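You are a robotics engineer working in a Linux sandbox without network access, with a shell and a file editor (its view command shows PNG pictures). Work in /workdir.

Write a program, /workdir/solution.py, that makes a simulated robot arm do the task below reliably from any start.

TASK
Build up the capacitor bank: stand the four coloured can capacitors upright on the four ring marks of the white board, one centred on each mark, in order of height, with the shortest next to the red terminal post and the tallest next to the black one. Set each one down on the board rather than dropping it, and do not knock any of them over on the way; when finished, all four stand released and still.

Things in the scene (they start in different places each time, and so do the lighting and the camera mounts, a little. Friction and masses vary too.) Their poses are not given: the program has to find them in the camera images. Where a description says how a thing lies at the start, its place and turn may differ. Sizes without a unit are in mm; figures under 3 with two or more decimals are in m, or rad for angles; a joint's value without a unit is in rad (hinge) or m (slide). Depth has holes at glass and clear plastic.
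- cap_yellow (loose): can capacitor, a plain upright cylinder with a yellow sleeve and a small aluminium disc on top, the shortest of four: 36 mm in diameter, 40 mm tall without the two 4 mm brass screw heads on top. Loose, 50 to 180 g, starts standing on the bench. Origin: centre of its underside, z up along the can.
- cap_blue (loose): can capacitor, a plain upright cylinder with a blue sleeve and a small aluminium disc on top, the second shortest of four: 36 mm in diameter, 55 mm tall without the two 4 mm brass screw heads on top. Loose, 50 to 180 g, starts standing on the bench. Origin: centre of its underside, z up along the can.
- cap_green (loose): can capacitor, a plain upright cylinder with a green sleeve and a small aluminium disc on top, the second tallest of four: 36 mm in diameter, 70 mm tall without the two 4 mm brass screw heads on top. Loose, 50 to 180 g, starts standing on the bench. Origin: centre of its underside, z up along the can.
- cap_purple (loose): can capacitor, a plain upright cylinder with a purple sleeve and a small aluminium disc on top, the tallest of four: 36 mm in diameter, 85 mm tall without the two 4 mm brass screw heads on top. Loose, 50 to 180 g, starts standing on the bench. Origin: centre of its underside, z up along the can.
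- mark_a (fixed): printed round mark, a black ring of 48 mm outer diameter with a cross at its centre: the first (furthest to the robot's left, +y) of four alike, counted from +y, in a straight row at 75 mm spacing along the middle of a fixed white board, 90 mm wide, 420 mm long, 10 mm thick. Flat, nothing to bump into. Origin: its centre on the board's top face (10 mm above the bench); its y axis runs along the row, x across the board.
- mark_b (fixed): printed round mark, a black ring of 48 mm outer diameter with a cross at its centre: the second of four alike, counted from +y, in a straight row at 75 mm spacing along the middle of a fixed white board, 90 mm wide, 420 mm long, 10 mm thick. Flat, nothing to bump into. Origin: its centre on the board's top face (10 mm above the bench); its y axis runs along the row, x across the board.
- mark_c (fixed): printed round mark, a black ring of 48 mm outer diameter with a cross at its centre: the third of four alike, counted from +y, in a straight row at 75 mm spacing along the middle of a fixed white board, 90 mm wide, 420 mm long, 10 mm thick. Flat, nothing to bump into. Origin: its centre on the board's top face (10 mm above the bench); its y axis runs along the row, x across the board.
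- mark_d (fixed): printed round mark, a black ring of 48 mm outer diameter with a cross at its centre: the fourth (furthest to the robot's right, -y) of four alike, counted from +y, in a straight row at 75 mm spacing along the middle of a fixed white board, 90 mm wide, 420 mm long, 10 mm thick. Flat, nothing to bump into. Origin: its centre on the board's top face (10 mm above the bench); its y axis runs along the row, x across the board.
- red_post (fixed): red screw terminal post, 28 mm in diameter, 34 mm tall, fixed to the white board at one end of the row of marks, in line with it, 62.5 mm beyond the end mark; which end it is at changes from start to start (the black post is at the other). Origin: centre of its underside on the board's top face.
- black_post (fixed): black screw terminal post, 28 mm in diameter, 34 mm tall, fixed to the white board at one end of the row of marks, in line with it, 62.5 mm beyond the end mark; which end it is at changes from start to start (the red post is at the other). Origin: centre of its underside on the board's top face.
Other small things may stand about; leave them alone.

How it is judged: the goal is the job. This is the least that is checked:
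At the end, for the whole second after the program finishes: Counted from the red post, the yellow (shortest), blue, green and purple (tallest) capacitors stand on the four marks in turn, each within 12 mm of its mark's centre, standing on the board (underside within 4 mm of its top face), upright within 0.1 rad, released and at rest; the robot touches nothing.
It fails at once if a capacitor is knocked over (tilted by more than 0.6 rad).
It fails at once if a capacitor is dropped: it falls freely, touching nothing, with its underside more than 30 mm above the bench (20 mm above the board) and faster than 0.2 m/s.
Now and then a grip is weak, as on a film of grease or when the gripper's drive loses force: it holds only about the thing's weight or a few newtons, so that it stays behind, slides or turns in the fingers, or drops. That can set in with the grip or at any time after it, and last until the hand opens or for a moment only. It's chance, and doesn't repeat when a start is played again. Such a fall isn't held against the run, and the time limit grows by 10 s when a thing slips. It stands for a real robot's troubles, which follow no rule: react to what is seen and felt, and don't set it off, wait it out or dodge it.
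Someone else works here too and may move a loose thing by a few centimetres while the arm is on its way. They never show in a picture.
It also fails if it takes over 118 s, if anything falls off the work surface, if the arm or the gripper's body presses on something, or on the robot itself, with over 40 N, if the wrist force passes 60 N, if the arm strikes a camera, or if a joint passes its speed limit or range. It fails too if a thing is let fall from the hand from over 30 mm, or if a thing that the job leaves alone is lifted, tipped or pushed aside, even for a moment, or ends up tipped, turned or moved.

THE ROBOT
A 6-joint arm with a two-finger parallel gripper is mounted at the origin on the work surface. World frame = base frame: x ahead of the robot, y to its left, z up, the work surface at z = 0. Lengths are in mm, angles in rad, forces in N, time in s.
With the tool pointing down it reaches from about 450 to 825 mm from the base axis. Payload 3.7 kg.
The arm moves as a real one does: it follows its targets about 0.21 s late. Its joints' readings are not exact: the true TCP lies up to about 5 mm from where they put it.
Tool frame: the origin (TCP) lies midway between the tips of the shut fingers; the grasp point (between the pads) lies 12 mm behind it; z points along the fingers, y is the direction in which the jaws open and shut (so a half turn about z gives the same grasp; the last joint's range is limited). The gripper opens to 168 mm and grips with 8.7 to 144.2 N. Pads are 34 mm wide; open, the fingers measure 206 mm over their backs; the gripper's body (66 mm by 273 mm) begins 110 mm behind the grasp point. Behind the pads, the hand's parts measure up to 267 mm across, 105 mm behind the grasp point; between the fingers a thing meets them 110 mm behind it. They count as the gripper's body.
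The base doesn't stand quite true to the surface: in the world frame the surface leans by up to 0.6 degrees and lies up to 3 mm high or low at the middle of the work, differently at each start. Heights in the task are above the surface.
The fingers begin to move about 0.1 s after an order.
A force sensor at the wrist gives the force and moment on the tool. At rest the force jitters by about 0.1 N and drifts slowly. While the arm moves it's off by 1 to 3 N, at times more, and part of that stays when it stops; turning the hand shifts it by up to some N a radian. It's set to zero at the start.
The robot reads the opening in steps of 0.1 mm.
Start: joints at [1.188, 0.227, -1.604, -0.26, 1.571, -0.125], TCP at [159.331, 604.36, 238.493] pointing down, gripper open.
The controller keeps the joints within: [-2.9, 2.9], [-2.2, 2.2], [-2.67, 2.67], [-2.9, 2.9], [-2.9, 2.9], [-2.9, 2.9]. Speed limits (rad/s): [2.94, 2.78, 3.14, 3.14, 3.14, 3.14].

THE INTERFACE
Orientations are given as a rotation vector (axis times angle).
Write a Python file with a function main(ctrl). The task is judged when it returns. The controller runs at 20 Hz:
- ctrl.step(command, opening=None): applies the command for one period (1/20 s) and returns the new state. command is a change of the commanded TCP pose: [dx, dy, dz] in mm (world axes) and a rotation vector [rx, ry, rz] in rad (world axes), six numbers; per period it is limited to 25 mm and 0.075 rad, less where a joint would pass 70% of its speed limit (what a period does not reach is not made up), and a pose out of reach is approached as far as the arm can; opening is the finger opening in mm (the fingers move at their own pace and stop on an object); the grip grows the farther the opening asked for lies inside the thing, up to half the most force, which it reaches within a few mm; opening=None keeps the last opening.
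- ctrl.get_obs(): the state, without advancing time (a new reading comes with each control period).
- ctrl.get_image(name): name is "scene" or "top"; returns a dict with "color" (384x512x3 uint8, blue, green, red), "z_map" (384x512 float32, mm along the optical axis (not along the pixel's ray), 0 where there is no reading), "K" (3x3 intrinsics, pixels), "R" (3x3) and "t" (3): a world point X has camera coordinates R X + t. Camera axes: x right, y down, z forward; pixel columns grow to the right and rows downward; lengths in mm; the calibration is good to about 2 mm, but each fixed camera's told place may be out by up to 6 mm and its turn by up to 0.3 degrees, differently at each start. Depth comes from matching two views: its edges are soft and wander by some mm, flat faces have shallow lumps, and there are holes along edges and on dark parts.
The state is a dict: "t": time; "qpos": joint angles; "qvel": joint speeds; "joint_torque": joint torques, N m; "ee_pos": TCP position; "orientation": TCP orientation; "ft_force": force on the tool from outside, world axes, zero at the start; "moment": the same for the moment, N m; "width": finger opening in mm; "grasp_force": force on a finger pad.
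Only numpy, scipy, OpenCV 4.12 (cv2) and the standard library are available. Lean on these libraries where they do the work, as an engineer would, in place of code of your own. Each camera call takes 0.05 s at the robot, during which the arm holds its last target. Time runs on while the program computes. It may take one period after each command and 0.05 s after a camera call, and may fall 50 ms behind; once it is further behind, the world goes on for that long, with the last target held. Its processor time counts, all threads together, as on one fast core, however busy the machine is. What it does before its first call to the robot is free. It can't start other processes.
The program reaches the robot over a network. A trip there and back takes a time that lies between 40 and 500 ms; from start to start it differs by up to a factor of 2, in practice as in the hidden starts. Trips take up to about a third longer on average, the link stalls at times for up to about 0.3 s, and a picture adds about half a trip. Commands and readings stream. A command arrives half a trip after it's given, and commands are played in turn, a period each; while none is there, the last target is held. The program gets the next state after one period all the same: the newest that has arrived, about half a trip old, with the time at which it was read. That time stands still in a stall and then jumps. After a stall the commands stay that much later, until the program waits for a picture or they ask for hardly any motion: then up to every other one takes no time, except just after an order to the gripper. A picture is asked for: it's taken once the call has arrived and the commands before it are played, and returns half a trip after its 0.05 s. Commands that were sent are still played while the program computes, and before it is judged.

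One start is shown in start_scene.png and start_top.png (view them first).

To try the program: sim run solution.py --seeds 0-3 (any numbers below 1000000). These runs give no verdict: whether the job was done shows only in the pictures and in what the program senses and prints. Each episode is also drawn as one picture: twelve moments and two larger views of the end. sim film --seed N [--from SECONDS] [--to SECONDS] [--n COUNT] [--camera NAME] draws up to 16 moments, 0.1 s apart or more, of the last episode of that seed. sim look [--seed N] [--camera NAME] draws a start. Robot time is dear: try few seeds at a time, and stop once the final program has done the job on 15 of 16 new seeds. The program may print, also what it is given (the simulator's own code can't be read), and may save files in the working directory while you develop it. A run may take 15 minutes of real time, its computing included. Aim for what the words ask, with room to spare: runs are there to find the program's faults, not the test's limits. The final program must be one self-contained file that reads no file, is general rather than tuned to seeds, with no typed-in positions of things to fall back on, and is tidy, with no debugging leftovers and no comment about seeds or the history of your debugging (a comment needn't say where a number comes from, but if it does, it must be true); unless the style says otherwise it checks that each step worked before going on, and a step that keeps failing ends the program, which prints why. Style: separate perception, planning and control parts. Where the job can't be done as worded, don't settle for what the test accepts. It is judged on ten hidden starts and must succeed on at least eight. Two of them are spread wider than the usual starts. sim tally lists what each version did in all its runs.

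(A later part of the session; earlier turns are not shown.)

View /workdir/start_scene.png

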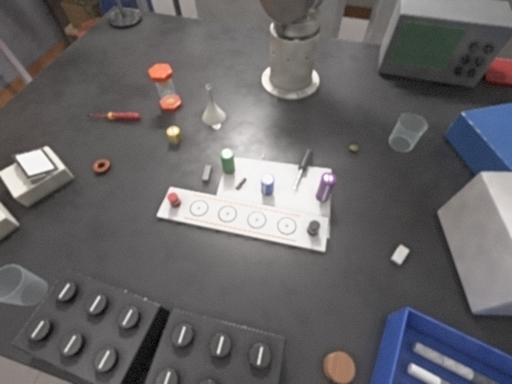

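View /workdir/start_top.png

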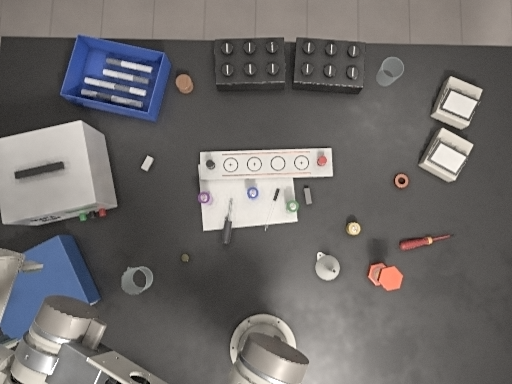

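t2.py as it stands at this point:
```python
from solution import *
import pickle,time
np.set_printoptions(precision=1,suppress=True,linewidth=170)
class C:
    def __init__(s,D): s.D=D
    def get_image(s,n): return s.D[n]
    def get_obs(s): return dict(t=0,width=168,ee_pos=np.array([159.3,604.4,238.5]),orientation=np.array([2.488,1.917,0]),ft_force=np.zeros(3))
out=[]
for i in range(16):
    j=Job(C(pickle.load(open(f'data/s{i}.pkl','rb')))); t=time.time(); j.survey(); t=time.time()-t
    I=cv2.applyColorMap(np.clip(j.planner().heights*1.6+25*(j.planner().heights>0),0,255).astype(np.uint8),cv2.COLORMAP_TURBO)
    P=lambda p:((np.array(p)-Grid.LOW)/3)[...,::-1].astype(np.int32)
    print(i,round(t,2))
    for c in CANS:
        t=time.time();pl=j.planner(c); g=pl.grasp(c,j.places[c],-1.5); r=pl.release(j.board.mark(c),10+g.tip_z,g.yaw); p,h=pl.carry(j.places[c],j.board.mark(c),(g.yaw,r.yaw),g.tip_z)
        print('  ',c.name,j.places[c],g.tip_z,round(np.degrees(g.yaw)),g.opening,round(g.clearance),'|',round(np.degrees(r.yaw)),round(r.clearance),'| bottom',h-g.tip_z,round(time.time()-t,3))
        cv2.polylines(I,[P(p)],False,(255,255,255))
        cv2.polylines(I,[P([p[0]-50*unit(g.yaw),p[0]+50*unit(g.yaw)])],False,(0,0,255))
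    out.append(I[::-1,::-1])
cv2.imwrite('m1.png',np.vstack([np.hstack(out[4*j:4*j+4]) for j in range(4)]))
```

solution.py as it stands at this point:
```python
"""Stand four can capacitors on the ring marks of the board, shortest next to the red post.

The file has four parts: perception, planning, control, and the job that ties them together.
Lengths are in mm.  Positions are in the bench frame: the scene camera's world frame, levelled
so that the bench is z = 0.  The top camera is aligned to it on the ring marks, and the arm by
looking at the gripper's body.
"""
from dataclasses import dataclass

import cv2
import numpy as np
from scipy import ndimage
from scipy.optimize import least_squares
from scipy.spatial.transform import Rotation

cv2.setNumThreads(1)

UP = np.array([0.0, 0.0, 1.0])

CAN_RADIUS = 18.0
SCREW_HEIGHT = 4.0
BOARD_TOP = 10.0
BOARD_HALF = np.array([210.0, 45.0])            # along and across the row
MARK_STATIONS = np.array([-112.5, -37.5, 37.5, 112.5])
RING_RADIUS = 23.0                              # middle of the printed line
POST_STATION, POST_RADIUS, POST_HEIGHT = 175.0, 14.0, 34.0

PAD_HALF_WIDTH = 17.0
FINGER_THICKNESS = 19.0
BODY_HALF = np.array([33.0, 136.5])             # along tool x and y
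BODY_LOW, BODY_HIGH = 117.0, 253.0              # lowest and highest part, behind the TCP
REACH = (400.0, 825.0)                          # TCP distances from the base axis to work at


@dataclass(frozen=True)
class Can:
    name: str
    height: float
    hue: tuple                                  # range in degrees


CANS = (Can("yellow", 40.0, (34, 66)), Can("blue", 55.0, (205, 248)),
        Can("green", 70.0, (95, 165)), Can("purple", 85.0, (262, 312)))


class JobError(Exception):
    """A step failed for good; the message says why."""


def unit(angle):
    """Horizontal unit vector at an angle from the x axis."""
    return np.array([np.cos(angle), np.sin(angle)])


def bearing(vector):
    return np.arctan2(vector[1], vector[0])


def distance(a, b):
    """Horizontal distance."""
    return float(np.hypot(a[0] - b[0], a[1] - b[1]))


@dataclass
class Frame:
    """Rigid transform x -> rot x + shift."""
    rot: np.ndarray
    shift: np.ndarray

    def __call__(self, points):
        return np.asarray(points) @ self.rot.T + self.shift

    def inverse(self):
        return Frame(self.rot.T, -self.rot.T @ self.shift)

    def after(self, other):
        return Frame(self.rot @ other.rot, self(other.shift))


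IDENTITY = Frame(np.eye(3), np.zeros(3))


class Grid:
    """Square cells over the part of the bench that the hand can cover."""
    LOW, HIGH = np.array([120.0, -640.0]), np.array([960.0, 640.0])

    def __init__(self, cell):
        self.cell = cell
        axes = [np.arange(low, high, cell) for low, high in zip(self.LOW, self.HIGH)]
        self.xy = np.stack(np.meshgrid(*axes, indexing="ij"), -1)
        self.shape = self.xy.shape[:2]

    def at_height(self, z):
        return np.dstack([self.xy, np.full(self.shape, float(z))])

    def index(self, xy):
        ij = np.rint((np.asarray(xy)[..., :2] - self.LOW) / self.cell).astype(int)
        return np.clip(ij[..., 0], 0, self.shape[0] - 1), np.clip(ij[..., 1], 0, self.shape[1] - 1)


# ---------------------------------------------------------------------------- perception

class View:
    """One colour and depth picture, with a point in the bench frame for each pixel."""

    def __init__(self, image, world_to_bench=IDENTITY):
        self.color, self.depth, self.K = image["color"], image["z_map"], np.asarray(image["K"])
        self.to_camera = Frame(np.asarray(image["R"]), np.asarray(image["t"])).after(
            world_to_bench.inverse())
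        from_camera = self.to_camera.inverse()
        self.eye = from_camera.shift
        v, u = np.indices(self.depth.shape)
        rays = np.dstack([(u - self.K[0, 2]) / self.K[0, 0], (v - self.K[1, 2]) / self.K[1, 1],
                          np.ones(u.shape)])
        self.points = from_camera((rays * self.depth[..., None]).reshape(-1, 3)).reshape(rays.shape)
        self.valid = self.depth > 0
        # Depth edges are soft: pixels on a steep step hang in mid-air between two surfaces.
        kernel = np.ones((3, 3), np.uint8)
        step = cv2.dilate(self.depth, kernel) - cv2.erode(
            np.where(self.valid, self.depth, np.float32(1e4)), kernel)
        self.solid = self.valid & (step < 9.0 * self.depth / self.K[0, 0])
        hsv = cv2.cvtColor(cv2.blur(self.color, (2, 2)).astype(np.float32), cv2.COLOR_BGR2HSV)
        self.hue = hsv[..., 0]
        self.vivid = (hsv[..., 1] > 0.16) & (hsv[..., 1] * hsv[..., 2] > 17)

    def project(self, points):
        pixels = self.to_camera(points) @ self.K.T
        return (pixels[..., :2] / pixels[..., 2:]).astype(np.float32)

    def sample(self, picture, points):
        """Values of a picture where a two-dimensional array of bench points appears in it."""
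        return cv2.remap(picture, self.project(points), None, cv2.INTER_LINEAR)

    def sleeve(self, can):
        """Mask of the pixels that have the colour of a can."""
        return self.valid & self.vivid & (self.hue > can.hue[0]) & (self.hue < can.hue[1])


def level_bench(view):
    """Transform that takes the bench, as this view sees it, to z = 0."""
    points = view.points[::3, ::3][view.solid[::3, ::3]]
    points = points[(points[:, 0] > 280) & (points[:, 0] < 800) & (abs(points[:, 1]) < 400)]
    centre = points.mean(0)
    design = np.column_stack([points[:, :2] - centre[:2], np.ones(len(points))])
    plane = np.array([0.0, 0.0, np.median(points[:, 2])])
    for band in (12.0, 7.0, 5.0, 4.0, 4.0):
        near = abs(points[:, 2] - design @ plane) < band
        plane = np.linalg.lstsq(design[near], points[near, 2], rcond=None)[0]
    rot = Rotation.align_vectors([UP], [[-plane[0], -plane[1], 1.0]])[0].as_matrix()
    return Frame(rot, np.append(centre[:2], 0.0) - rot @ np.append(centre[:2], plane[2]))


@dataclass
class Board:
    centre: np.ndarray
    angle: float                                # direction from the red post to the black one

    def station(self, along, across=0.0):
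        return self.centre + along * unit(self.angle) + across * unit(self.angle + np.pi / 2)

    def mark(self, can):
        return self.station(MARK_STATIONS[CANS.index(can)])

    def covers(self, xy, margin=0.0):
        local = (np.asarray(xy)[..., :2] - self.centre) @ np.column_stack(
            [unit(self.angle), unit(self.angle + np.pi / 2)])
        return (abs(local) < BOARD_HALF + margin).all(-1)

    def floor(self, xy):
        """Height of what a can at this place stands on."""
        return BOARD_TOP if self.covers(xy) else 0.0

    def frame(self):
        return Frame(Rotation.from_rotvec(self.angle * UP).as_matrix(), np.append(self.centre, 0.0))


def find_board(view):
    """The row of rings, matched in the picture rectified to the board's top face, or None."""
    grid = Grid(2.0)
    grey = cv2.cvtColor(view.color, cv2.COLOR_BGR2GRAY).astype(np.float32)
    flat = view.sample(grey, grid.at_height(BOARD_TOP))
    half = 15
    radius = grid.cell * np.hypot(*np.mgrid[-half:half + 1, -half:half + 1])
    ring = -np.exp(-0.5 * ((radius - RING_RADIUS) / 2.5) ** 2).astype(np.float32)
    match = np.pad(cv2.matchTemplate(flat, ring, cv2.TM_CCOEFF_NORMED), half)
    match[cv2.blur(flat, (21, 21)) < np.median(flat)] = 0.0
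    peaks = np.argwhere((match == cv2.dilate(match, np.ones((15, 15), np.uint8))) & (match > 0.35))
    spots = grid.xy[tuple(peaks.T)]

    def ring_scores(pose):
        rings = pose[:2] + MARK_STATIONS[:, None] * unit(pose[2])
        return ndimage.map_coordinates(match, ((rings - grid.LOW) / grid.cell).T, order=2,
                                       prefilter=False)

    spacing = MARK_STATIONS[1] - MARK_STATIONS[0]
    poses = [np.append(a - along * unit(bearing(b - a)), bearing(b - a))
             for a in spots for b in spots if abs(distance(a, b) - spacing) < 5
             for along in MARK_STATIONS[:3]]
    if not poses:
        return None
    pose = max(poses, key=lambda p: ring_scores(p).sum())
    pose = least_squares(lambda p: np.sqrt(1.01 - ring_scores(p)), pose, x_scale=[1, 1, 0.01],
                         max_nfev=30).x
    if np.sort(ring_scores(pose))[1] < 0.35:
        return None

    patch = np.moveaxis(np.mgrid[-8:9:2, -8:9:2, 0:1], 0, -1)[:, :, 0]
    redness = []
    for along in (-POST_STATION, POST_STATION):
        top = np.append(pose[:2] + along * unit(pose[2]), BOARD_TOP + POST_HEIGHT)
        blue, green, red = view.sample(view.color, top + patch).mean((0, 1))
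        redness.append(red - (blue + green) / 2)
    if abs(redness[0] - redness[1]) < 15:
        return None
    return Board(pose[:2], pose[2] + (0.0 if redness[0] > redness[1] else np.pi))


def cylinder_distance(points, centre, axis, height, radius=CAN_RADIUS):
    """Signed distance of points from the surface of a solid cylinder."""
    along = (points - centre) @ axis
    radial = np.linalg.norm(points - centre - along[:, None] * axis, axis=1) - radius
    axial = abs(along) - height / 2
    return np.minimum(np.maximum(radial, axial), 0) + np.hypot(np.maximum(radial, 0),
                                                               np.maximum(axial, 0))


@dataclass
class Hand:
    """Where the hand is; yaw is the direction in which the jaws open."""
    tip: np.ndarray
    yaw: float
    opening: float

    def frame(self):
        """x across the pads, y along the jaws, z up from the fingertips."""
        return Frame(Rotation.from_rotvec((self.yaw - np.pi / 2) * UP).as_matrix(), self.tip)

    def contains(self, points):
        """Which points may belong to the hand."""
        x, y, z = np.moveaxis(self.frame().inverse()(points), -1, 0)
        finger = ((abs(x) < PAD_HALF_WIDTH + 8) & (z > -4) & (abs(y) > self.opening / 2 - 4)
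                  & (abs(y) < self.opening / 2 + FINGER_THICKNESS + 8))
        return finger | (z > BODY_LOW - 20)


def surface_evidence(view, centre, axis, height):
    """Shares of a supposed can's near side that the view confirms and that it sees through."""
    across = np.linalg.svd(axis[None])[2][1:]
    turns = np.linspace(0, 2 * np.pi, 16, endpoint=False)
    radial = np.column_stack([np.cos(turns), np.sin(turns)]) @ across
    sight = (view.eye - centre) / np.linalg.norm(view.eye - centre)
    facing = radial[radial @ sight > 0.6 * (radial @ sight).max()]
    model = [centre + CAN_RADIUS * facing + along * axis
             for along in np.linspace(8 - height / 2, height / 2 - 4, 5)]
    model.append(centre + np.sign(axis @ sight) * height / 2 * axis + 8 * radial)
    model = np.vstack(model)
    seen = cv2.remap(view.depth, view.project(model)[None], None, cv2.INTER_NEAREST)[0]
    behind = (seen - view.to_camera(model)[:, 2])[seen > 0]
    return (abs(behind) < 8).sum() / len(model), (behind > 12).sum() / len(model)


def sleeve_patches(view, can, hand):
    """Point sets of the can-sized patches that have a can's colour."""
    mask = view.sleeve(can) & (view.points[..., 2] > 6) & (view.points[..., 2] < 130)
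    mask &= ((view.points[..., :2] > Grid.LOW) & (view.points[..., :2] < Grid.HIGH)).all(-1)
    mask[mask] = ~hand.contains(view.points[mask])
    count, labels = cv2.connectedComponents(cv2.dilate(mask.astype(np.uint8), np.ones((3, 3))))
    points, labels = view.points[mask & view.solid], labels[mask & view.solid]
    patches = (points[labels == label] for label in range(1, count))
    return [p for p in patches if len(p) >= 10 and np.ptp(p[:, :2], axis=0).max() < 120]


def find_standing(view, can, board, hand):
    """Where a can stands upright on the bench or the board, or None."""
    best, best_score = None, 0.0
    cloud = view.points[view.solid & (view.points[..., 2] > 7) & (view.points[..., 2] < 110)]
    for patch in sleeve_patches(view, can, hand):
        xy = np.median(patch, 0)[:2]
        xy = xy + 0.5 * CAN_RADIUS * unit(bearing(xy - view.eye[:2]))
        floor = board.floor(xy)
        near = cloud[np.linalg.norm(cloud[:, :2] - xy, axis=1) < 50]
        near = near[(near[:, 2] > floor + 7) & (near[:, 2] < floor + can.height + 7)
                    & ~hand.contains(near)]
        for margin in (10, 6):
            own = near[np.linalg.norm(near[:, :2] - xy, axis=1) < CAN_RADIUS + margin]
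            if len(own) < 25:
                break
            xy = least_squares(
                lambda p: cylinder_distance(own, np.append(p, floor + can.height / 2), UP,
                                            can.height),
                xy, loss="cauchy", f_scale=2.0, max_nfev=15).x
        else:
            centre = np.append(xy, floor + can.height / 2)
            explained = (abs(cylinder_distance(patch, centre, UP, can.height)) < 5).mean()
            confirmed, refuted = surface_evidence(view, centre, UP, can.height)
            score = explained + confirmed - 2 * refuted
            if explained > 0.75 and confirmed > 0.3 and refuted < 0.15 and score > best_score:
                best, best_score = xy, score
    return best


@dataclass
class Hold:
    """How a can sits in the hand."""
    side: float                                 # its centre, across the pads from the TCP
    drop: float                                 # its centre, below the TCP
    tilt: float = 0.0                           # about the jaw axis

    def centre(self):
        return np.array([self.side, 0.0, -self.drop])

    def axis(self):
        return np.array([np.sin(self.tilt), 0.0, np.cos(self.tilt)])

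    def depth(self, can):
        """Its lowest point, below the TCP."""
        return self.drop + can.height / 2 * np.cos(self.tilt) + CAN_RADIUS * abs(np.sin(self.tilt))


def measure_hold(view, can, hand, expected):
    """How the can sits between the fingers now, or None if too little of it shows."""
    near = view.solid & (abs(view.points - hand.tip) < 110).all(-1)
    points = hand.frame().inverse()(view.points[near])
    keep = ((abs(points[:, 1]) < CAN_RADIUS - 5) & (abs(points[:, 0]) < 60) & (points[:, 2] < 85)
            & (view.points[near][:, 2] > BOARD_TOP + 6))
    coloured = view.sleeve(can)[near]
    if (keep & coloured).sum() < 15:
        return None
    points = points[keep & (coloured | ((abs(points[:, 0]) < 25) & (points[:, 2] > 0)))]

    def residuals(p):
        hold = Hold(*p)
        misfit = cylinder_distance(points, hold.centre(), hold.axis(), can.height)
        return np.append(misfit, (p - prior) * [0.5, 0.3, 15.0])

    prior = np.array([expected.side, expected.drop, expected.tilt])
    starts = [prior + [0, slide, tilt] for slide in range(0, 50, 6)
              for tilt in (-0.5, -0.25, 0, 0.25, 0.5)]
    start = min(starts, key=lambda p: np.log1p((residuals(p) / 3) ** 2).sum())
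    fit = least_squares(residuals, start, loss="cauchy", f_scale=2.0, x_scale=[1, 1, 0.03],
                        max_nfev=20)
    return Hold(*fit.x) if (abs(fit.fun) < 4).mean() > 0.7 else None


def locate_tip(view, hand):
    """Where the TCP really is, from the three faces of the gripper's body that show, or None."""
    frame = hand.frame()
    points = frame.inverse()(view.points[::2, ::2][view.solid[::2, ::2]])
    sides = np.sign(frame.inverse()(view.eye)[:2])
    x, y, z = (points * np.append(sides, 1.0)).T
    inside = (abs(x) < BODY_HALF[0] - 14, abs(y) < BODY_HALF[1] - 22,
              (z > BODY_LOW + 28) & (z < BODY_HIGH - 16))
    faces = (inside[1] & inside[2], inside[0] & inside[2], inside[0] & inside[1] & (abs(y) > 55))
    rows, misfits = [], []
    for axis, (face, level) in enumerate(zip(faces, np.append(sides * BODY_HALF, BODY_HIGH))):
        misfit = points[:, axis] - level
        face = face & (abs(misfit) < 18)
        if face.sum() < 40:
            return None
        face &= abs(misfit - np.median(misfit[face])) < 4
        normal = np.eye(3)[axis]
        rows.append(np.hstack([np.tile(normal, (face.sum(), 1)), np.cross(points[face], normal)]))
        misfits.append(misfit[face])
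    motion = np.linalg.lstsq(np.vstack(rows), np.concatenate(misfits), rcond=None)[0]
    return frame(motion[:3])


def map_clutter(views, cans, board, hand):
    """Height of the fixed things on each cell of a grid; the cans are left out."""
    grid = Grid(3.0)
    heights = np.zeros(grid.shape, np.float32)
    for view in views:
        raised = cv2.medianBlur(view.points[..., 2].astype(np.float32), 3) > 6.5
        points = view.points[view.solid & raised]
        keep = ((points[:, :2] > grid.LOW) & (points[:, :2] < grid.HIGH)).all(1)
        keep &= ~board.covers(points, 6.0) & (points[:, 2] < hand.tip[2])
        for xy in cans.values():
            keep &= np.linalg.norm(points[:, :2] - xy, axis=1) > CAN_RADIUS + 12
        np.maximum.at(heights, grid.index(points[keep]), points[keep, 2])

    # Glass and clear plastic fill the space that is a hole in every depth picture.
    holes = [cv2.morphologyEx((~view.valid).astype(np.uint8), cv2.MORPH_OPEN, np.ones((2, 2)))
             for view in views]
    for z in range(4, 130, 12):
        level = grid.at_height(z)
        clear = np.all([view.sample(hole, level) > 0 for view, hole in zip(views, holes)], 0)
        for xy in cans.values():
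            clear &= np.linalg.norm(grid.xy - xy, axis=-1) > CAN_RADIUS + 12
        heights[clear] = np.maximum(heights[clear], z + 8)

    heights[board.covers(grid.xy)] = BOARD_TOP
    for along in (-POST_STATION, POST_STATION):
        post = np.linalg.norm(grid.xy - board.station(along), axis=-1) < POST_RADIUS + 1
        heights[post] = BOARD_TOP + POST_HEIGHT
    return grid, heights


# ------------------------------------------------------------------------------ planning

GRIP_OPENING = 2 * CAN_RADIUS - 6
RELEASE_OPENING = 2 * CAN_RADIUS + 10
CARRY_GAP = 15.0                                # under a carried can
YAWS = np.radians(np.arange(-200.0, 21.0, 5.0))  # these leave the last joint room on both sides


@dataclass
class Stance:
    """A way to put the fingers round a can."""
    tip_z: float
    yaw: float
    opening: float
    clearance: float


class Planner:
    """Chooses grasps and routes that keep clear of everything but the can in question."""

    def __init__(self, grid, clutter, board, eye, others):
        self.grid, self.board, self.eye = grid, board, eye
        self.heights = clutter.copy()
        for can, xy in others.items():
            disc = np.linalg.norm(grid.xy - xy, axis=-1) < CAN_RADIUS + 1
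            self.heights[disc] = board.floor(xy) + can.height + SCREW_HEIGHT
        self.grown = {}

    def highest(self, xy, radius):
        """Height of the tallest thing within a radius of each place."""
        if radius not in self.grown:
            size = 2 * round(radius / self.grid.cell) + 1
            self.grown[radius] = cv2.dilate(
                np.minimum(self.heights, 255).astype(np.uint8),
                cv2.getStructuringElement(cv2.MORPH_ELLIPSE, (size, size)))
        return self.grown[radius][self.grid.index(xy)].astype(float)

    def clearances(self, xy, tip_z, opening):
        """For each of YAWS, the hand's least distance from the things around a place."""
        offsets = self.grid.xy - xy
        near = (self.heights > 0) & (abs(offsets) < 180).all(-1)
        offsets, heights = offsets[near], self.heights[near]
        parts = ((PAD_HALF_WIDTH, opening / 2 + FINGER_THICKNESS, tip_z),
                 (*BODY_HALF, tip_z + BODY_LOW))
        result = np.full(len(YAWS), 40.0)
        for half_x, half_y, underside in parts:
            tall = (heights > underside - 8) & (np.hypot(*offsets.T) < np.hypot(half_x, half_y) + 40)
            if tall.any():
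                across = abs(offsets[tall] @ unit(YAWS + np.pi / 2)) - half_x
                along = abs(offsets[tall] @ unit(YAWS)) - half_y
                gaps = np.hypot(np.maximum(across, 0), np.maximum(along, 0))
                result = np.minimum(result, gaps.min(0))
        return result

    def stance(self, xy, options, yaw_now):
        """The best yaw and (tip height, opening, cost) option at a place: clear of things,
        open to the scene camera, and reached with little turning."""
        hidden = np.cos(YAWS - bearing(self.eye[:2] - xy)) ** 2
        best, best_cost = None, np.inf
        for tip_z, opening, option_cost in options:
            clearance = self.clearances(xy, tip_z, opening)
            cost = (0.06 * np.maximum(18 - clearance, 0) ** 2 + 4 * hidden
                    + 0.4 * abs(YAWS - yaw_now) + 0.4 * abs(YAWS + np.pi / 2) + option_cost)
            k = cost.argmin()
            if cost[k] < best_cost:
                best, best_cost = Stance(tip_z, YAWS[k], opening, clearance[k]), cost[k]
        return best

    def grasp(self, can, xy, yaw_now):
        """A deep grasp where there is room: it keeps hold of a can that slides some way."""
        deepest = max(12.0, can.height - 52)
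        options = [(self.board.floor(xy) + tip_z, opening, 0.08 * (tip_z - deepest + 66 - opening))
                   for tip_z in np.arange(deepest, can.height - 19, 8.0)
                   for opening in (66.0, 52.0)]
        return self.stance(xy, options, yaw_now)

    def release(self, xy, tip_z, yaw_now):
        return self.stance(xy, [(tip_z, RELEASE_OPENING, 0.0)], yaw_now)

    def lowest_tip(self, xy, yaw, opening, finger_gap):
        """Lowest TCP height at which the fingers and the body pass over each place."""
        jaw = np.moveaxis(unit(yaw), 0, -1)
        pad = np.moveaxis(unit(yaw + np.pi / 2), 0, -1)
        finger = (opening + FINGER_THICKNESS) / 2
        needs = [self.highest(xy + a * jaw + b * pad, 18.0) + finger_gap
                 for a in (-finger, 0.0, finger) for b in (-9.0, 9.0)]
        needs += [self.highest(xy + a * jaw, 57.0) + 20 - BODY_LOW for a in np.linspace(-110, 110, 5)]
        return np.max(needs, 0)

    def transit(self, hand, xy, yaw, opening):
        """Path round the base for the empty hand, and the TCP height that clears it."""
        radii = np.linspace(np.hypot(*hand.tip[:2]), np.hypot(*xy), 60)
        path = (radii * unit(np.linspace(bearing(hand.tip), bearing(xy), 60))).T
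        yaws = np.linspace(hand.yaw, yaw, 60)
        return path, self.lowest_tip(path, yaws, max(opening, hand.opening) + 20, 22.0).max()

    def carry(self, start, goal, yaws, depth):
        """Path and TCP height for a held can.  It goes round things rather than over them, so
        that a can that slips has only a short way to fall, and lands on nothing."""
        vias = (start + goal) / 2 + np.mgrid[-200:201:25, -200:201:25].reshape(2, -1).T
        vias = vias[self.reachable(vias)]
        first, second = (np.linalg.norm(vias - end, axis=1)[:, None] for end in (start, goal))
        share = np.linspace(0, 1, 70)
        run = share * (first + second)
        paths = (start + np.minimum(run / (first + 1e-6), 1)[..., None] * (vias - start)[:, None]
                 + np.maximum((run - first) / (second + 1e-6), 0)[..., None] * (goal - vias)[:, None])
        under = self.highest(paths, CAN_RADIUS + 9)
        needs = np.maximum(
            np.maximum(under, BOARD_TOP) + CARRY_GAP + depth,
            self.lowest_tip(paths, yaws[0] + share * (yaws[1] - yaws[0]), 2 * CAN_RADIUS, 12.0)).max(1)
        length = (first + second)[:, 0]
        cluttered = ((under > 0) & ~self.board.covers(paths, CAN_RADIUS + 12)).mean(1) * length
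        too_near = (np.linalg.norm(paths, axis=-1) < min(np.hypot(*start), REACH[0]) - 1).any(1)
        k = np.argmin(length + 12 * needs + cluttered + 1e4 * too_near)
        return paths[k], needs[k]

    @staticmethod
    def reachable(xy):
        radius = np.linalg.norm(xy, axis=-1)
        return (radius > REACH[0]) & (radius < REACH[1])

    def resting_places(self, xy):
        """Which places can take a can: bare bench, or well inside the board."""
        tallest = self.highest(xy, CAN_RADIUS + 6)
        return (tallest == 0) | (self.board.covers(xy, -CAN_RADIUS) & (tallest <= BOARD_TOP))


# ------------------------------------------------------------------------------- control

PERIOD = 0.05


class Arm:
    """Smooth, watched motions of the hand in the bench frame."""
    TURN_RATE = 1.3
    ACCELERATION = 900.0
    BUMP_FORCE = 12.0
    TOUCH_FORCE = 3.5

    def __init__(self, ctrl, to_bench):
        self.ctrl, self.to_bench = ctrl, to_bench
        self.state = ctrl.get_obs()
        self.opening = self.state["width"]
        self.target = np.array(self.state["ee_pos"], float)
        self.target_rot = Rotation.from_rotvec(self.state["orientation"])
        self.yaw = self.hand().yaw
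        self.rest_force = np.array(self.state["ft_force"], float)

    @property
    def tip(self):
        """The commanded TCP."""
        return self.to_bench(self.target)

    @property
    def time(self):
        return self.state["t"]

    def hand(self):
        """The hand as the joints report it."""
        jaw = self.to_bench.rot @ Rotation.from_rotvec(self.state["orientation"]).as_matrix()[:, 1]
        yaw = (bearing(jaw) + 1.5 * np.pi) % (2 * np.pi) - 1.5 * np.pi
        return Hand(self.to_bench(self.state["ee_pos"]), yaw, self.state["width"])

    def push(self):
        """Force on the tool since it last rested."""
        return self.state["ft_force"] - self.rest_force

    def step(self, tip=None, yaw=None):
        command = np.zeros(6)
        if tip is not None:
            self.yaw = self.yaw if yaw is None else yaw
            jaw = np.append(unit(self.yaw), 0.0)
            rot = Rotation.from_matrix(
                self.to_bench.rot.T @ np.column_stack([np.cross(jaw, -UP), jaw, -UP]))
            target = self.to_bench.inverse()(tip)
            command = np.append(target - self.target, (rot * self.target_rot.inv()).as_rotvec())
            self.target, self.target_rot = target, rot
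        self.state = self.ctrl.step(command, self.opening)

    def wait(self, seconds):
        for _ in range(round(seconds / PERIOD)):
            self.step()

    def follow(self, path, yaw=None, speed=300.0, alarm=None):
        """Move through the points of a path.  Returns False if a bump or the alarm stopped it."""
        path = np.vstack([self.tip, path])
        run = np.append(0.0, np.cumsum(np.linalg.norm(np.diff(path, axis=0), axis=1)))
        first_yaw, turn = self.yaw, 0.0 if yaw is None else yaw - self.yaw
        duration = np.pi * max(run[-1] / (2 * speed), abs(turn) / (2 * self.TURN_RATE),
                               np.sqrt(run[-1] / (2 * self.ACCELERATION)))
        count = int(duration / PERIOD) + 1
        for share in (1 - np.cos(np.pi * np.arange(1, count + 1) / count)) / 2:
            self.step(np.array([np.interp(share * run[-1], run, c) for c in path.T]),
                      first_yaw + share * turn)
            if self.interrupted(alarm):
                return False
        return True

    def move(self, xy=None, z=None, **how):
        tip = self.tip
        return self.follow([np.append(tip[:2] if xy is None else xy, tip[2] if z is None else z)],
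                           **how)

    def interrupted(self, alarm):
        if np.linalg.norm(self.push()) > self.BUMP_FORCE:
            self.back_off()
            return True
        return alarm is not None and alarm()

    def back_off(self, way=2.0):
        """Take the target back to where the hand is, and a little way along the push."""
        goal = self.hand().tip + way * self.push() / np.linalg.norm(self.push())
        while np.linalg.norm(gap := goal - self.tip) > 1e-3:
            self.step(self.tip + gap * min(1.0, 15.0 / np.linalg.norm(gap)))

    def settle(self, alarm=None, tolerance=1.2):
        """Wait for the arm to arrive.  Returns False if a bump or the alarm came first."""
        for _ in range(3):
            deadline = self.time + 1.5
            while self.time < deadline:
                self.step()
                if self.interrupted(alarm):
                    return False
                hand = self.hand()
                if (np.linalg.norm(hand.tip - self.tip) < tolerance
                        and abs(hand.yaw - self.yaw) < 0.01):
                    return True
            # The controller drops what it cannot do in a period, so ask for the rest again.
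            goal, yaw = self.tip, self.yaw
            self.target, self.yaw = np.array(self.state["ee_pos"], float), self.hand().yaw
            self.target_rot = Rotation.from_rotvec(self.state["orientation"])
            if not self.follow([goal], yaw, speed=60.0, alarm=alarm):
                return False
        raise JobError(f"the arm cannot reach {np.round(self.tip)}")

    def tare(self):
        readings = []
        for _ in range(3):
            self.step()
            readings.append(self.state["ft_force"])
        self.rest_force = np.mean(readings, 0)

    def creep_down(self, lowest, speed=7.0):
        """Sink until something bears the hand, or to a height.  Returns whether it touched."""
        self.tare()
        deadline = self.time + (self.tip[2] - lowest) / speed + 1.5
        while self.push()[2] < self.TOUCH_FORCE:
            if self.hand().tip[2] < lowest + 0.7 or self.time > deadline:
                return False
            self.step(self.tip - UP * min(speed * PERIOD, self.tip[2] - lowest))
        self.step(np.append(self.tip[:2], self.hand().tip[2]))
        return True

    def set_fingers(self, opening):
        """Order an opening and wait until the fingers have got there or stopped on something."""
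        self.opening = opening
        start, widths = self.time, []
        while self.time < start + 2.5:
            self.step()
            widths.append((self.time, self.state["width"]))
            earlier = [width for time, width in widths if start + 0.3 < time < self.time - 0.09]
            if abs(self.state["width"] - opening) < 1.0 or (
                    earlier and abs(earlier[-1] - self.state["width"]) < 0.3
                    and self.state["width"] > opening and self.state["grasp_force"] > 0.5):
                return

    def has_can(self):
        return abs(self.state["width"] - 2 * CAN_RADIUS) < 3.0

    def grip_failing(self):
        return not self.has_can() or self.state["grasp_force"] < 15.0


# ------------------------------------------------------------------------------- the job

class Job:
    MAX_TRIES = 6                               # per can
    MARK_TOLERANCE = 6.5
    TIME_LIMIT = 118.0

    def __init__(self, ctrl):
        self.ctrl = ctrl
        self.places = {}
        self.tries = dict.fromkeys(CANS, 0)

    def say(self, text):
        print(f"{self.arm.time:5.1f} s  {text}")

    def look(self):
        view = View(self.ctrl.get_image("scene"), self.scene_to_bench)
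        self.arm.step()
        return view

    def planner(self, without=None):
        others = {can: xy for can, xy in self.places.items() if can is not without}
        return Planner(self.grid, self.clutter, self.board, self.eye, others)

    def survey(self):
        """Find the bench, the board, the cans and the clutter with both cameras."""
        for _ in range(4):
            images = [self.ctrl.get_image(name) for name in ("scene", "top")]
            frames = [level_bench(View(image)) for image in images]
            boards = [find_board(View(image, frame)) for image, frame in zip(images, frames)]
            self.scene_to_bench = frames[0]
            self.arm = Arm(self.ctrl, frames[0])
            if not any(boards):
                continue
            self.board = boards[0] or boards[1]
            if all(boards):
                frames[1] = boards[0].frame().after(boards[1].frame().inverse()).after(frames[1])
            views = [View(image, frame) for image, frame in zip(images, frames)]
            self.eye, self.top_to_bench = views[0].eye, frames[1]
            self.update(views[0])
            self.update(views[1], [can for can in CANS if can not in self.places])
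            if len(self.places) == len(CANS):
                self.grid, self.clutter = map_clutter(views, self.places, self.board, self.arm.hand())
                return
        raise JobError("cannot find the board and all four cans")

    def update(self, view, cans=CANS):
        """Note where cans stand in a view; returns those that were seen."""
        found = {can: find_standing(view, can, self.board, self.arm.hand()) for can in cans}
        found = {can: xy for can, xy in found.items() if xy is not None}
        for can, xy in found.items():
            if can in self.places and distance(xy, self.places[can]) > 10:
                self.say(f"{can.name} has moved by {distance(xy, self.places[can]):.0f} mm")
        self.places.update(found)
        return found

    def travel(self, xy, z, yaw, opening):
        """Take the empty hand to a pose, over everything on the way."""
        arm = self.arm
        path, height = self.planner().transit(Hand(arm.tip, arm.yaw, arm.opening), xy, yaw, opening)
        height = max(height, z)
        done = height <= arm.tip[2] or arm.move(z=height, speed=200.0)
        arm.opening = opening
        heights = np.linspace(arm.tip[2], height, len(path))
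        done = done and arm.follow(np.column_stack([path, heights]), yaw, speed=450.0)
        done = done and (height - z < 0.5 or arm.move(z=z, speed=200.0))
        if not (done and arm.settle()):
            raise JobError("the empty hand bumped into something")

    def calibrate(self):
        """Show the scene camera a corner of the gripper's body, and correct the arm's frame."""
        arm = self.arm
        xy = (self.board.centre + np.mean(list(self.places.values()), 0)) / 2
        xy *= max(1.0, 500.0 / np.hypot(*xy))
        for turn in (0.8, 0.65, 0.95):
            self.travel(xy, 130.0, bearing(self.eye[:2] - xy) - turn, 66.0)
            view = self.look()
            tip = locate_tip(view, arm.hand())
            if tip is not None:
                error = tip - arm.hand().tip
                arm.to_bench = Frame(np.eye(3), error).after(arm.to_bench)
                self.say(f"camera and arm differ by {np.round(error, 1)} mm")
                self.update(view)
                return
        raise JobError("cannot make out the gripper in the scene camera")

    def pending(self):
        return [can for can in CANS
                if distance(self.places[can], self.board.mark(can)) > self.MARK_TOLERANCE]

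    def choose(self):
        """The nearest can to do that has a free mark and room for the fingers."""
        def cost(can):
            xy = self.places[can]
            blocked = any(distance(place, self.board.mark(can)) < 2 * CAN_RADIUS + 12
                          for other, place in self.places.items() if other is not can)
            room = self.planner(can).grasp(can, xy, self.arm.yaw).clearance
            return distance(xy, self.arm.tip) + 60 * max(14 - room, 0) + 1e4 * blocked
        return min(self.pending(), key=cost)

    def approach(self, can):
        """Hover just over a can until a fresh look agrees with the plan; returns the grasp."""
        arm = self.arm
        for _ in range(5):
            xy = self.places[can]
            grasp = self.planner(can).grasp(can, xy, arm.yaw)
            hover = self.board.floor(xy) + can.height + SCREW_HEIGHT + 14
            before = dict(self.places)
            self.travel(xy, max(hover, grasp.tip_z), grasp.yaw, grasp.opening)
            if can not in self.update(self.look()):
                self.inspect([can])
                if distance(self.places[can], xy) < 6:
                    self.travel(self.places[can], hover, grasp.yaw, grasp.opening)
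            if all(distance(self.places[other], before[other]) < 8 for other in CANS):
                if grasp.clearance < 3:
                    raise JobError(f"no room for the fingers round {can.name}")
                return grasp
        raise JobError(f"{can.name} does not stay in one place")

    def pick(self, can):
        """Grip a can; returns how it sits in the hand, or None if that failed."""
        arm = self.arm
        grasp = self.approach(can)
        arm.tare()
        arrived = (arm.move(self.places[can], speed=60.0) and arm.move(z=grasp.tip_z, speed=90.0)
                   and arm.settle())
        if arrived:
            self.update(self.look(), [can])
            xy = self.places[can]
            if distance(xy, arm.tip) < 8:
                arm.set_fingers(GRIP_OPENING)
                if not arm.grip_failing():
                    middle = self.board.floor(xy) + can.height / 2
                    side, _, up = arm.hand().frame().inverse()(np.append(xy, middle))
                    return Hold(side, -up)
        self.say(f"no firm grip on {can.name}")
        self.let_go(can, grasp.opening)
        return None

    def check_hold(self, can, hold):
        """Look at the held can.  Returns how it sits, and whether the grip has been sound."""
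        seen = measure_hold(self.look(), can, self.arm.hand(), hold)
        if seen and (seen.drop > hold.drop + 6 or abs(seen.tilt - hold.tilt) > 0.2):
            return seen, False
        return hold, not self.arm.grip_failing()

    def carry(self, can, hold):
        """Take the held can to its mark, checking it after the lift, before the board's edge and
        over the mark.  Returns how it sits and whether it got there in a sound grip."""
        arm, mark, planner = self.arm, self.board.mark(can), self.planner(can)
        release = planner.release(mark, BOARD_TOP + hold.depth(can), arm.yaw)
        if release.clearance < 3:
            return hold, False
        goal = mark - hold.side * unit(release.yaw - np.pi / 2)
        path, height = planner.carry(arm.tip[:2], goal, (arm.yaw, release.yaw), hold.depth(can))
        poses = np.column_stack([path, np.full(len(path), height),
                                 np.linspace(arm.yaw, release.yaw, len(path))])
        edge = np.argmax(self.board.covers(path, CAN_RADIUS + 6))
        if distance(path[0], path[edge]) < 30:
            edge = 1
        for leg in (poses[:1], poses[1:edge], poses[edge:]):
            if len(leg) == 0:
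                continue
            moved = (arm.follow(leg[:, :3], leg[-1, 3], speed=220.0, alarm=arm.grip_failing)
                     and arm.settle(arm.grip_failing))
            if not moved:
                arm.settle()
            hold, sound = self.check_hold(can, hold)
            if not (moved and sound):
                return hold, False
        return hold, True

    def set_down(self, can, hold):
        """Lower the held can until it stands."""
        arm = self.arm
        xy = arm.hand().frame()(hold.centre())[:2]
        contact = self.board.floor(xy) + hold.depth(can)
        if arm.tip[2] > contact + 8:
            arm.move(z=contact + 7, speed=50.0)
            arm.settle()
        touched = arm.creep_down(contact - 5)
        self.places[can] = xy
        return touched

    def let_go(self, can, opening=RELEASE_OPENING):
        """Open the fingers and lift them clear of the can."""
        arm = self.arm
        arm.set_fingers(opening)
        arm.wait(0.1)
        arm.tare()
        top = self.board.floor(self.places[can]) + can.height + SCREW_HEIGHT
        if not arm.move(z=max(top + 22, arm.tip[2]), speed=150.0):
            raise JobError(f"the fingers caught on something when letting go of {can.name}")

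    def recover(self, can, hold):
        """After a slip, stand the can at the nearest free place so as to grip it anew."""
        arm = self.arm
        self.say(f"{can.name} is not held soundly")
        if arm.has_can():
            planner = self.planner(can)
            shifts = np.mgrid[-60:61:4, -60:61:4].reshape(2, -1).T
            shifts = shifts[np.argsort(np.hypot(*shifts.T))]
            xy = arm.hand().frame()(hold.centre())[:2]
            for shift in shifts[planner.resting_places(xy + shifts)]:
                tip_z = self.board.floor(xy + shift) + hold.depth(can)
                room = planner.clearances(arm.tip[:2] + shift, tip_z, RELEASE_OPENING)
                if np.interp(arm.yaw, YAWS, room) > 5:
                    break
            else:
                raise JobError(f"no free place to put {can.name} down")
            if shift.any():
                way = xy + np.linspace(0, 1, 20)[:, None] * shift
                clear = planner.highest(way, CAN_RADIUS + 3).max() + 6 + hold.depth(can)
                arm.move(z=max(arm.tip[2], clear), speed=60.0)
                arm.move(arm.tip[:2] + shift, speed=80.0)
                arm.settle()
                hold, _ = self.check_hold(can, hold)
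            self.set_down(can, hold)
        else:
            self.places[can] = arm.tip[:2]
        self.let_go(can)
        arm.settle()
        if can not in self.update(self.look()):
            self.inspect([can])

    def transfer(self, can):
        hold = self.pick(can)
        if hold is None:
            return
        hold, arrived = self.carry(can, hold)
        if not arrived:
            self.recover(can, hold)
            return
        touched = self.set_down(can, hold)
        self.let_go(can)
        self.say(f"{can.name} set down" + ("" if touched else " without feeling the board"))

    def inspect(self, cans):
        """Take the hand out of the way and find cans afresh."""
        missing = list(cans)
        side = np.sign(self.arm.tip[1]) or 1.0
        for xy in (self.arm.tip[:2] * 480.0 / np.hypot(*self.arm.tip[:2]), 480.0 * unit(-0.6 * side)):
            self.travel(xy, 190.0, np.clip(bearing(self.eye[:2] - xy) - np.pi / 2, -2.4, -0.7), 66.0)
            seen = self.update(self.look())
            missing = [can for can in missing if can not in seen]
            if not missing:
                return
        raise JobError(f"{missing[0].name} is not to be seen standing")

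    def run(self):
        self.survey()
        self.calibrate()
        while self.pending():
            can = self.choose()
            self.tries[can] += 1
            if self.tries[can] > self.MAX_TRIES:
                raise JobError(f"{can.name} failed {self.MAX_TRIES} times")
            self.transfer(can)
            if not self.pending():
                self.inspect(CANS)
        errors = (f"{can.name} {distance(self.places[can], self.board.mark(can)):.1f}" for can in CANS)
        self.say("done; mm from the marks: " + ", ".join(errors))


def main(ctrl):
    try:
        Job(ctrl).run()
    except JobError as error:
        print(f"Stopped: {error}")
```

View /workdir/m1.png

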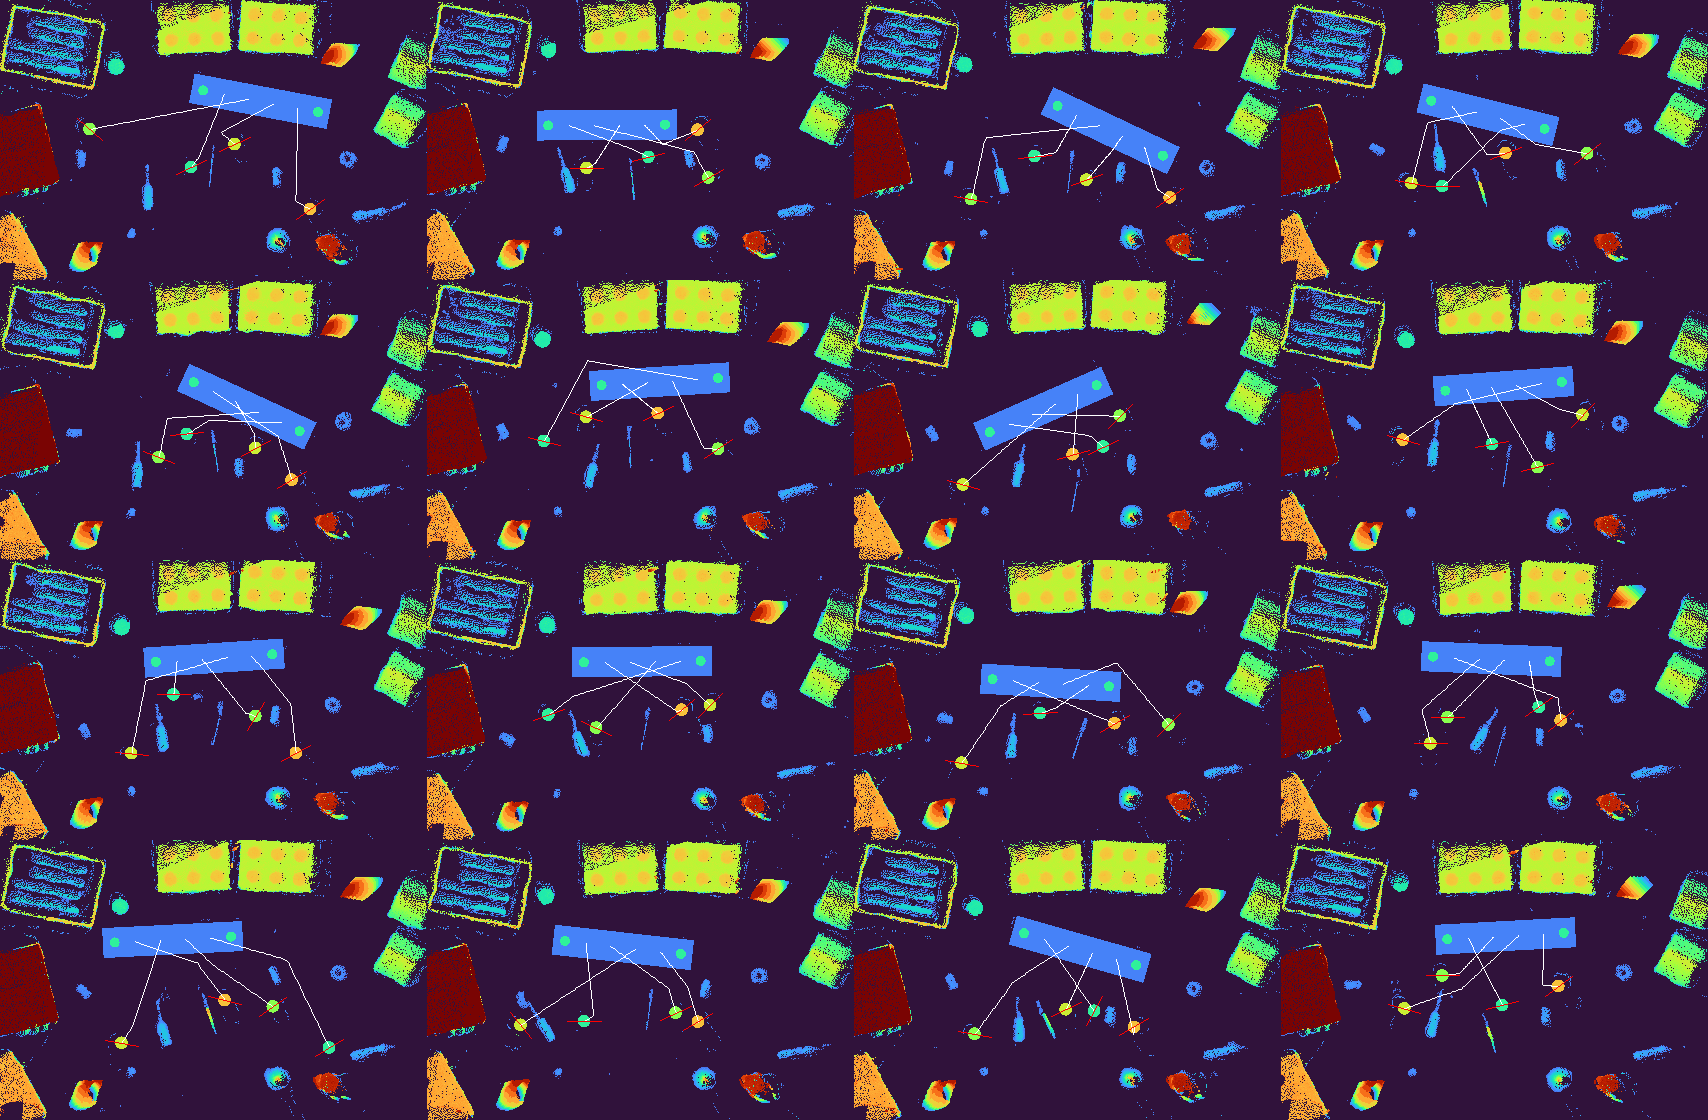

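```bash
cd /workdir; python3 - <<'E'
s=open('solution.py').read()
a=s.index('    for view in views:\n        raised'); b=s.index('    heights[board.covers(grid.xy)]')
s=s[:a]+'''    rim = CAN_RADIUS * unit(np.linspace(0, 2 * np.pi, 16)).T
    holes = []
    for view in views:
        of_cans = np.zeros(view.depth.shape, np.uint8)
        for can, xy in cans.items():
            outline = [np.column_stack([xy + rim, np.full(len(rim), z)]) for z in (0, can.height)]
            pixels = np.rint(view.project(np.vstack(outline))).astype(np.int32)
            cv2.fillConvexPoly(of_cans, cv2.convexHull(pixels), 1)
        usable = cv2.dilate(of_cans, cv2.getStructuringElement(cv2.MORPH_ELLIPSE, (9, 9))) == 0
        raised = cv2.medianBlur(view.points[..., 2].astype(np.float32), 3) > 6.5
        points = view.points[view.solid & raised & usable]
        keep = ((points[:, :2] > grid.LOW) & (points[:, :2] < grid.HIGH)).all(1)
        keep &= ~board.covers(points, 8.0) & (points[:, 2] < hand.tip[2])
        np.maximum.at(heights, grid.index(points[keep]), points[keep, 2])
        holes.append((~view.valid & usable).astype(np.uint8))

    # Glass and clear plastic fill the space that is a hole in every depth picture.  Only a wide
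    # hole can be a tall thing.
    for size, levels in ((2, [4]), (5, range(16, 130, 12))):
        wide = [cv2.morphologyEx(hole, cv2.MORPH_OPEN, np.ones((size, size))) for hole in holes]
        for z in levels:
            level = grid.at_height(z)
            clear = np.all([view.sample(hole, level) > 0 for view, hole in zip(views, wide)], 0)
            heights[clear] = np.maximum(heights[clear], z + 7)

'''+s[b:]
s=s.replace("0.08 * (tip_z - deepest + 66 - opening))","0.2 * (tip_z - deepest) + 0.08 * (66 - opening))").replace("heights > underside - 8","heights > underside - 6")
open('solution.py','w').write(s)
E
python3 t2.py | awk '{printf "%s%s", $0, (NR%5==0?"\n":" ")}' | sed 's/\[[^]]*\]//g; s/  */ /g; s/ 0\.0[0-9]*//g'
cat > show.py <<'E'
import pickle,sys,numpy as np
D=pickle.load(open(sys.argv[1],'rb')); np.set_printoptions(precision=1,suppress=True,linewidth=170)
if len(sys.argv)==2:
    for a,b,n,t in D['ev']: print(f'{a:.1f}-{b:.1f}',n,t.replace('array','').replace('np.float64',''))
else:
    R,sh=D['arm']
    for c,o,s in D['log']:
        if float(sys.argv[2])<s['t']<float(sys.argv[3]): print(f"{s['t']:.2f}",c[:3],o,R@s['ee_pos']+sh,f"w {s['width']:.1f} g {s['grasp_force']:.1f}",s['ft_force'],s['moment']*1000)
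E
python3 mkdev.py; sim run dev.py --seeds 1
```

```text
0 0.26 yellow 20.0 -85 66.0 40 | -50 18 | bottom 25.0 blue 12.0 -130 66.0 21 | -45 40 | bottom 25.0 green 18.0 -65 66.0 40 | -40 40 | bottom 25.0 purple 33.0 -55 66.0 40 | -35 25 | bottom 25.0
1 0.24 yellow 20.0 -75 66.0 40 | -140 18 | bottom 25.0 blue 12.0 -60 66.0 27 | -90 40 | bottom 26.0 green 18.0 -125 66.0 17 | -85 40 | bottom 25.0 purple 33.0 -50 66.0 40 | -40 16 | bottom 25.0
2 0.22 yellow 12.0 -85 66.0 40 | -60 20 | bottom 25.0 blue 12.0 -120 66.0 18 | -55 40 | bottom 25.0 green 18.0 -70 66.0 36 | -50 40 | bottom 25.0 purple 33.0 -55 66.0 40 | -50 26 | bottom 25.0
3 0.24 yellow 12.0 -90 66.0 22 | -50 20 | bottom 26.0 blue 12.0 -50 66.0 20 | -60 40 | bottom 25.0 green 18.0 -100 66.0 23 | -80 40 | bottom 31.0 purple 33.0 -70 66.0 40 | -50 19 | bottom 25.0
4 0.23 yellow 12.0 -85 66.0 21 | -50 25 | bottom 25.0 blue 20.0 -110 52.0 18 | -55 40 | bottom 25.0 green 18.0 -90 66.0 18 | -55 40 | bottom 25.0 purple 33.0 -60 66.0 40 | -60 20 | bottom 25.0
5 0.22 yellow 12.0 -105 66.0 40 | -35 17 | bottom 25.0 blue 12.0 -55 66.0 36 | -50 40 | bottom 25.0 green 18.0 -90 66.0 40 | -60 40 | bottom 25.0 purple 33.0 -65 66.0 40 | -35 18 | bottom 25.0
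6 0.2 yellow 12.0 -65 66.0 22 | -120 19 | bottom 25.0 blue 12.0 -55 66.0 33 | -85 40 | bottom 25.0 green 18.0 -105 66.0 31 | -75 40 | bottom 25.0 purple 33.0 -75 66.0 24 | -15 18 | bottom 25.0
7 0.23 yellow 12.0 -50 66.0 18 | -35 17 | bottom 25.0 blue 12.0 -75 66.0 17 | -65 40 | bottom 25.0 green 18.0 -45 66.0 40 | -50 40 | bottom 25.0 purple 33.0 -105 66.0 40 | -35 17 | bottom 25.0
8 0.23 yellow 20.0 -90 66.0 40 | -35 17 | bottom 25.0 blue 12.0 -25 66.0 19 | -65 40 | bottom 25.0 green 18.0 -95 66.0 30 | -60 40 | bottom 25.0 purple 33.0 -60 66.0 40 | -35 18 | bottom 25.0
9 0.23 yellow 12.0 -125 66.0 18 | -35 20 | bottom 25.0 blue 20.0 -120 66.0 18 | -55 40 | bottom 25.0 green 18.0 -45 66.0 17 | -60 40 | bottom 25.0 purple 33.0 -50 66.0 18 | -40 16 | bottom 25.0
10 0.24 yellow 12.0 -85 66.0 22 | -45 16 | bottom 25.0 blue 12.0 -45 66.0 40 | -65 40 | bottom 25.0 green 18.0 -100 66.0 27 | -85 40 | bottom 25.0 purple 33.0 -60 66.0 40 | -45 17 | bottom 25.0
11 0.23 yellow 12.0 -55 66.0 32 | -40 18 | bottom 25.0 blue 12.0 -90 66.0 40 | -50 40 | bottom 25.0 green 18.0 -90 66.0 40 | -65 40 | bottom 25.0 purple 33.0 -50 66.0 38 | -45 16 | bottom 25.0
12 0.23 yellow 12.0 -60 66.0 17 | -35 18 | bottom 59.0 blue 12.0 -55 66.0 27 | -75 40 | bottom 25.0 green 18.0 -100 66.0 40 | -95 40 | bottom 25.0 purple 33.0 -70 66.0 40 | -140 18 | bottom 25.0
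13 0.24 yellow 12.0 -90 66.0 40 | -45 19 | bottom 25.0 blue 12.0 -65 66.0 17 | -80 40 | bottom 25.0 green 18.0 -145 66.0 18 | -70 40 | bottom 57.0 purple 33.0 -60 66.0 21 | -45 18 | bottom 27.0
14 0.22 yellow 12.0 -25 66.0 15 | -55 17 | bottom 25.0 blue 12.0 -100 66.0 40 | -65 40 | bottom 25.0 green 18.0 -90 66.0 17 | -55 40 | bottom 25.0 purple 33.0 -60 66.0 40 | -50 21 | bottom 25.0
15 0.23 yellow 12.0 -100 66.0 18 | -35 18 | bottom 25.0 blue 12.0 -90 66.0 28 | -65 40 | bottom 25.0 green 18.0 -105 66.0 31 | -50 40 | bottom 25.0 purple 33.0 -55 66.0 40 | -35 18 | bottom 25.0
seed 1: ran (59.72 s, 1.19 s of it while the program computed)
  peaks (forces smoothed over 0.04 s; joint_speed as a share of its limit): {'wrist_N': 25.23, 'joint_speed': 0.42}
  printed:
      5.4 s  camera and arm differ by [-0.3  1.5  1. ] mm
     16.3 s  yellow set down
     28.5 s  green set down
     41.3 s  purple set down
     55.9 s  blue set down
     58.1 s  done; mm from the marks: yellow 2.1, blue 1.4, green 0.4, purple 1.5
    data/run_16939669.pkl
seed 1 drawn, picture: /workdir/pics/film_18_1.png
1 run
```

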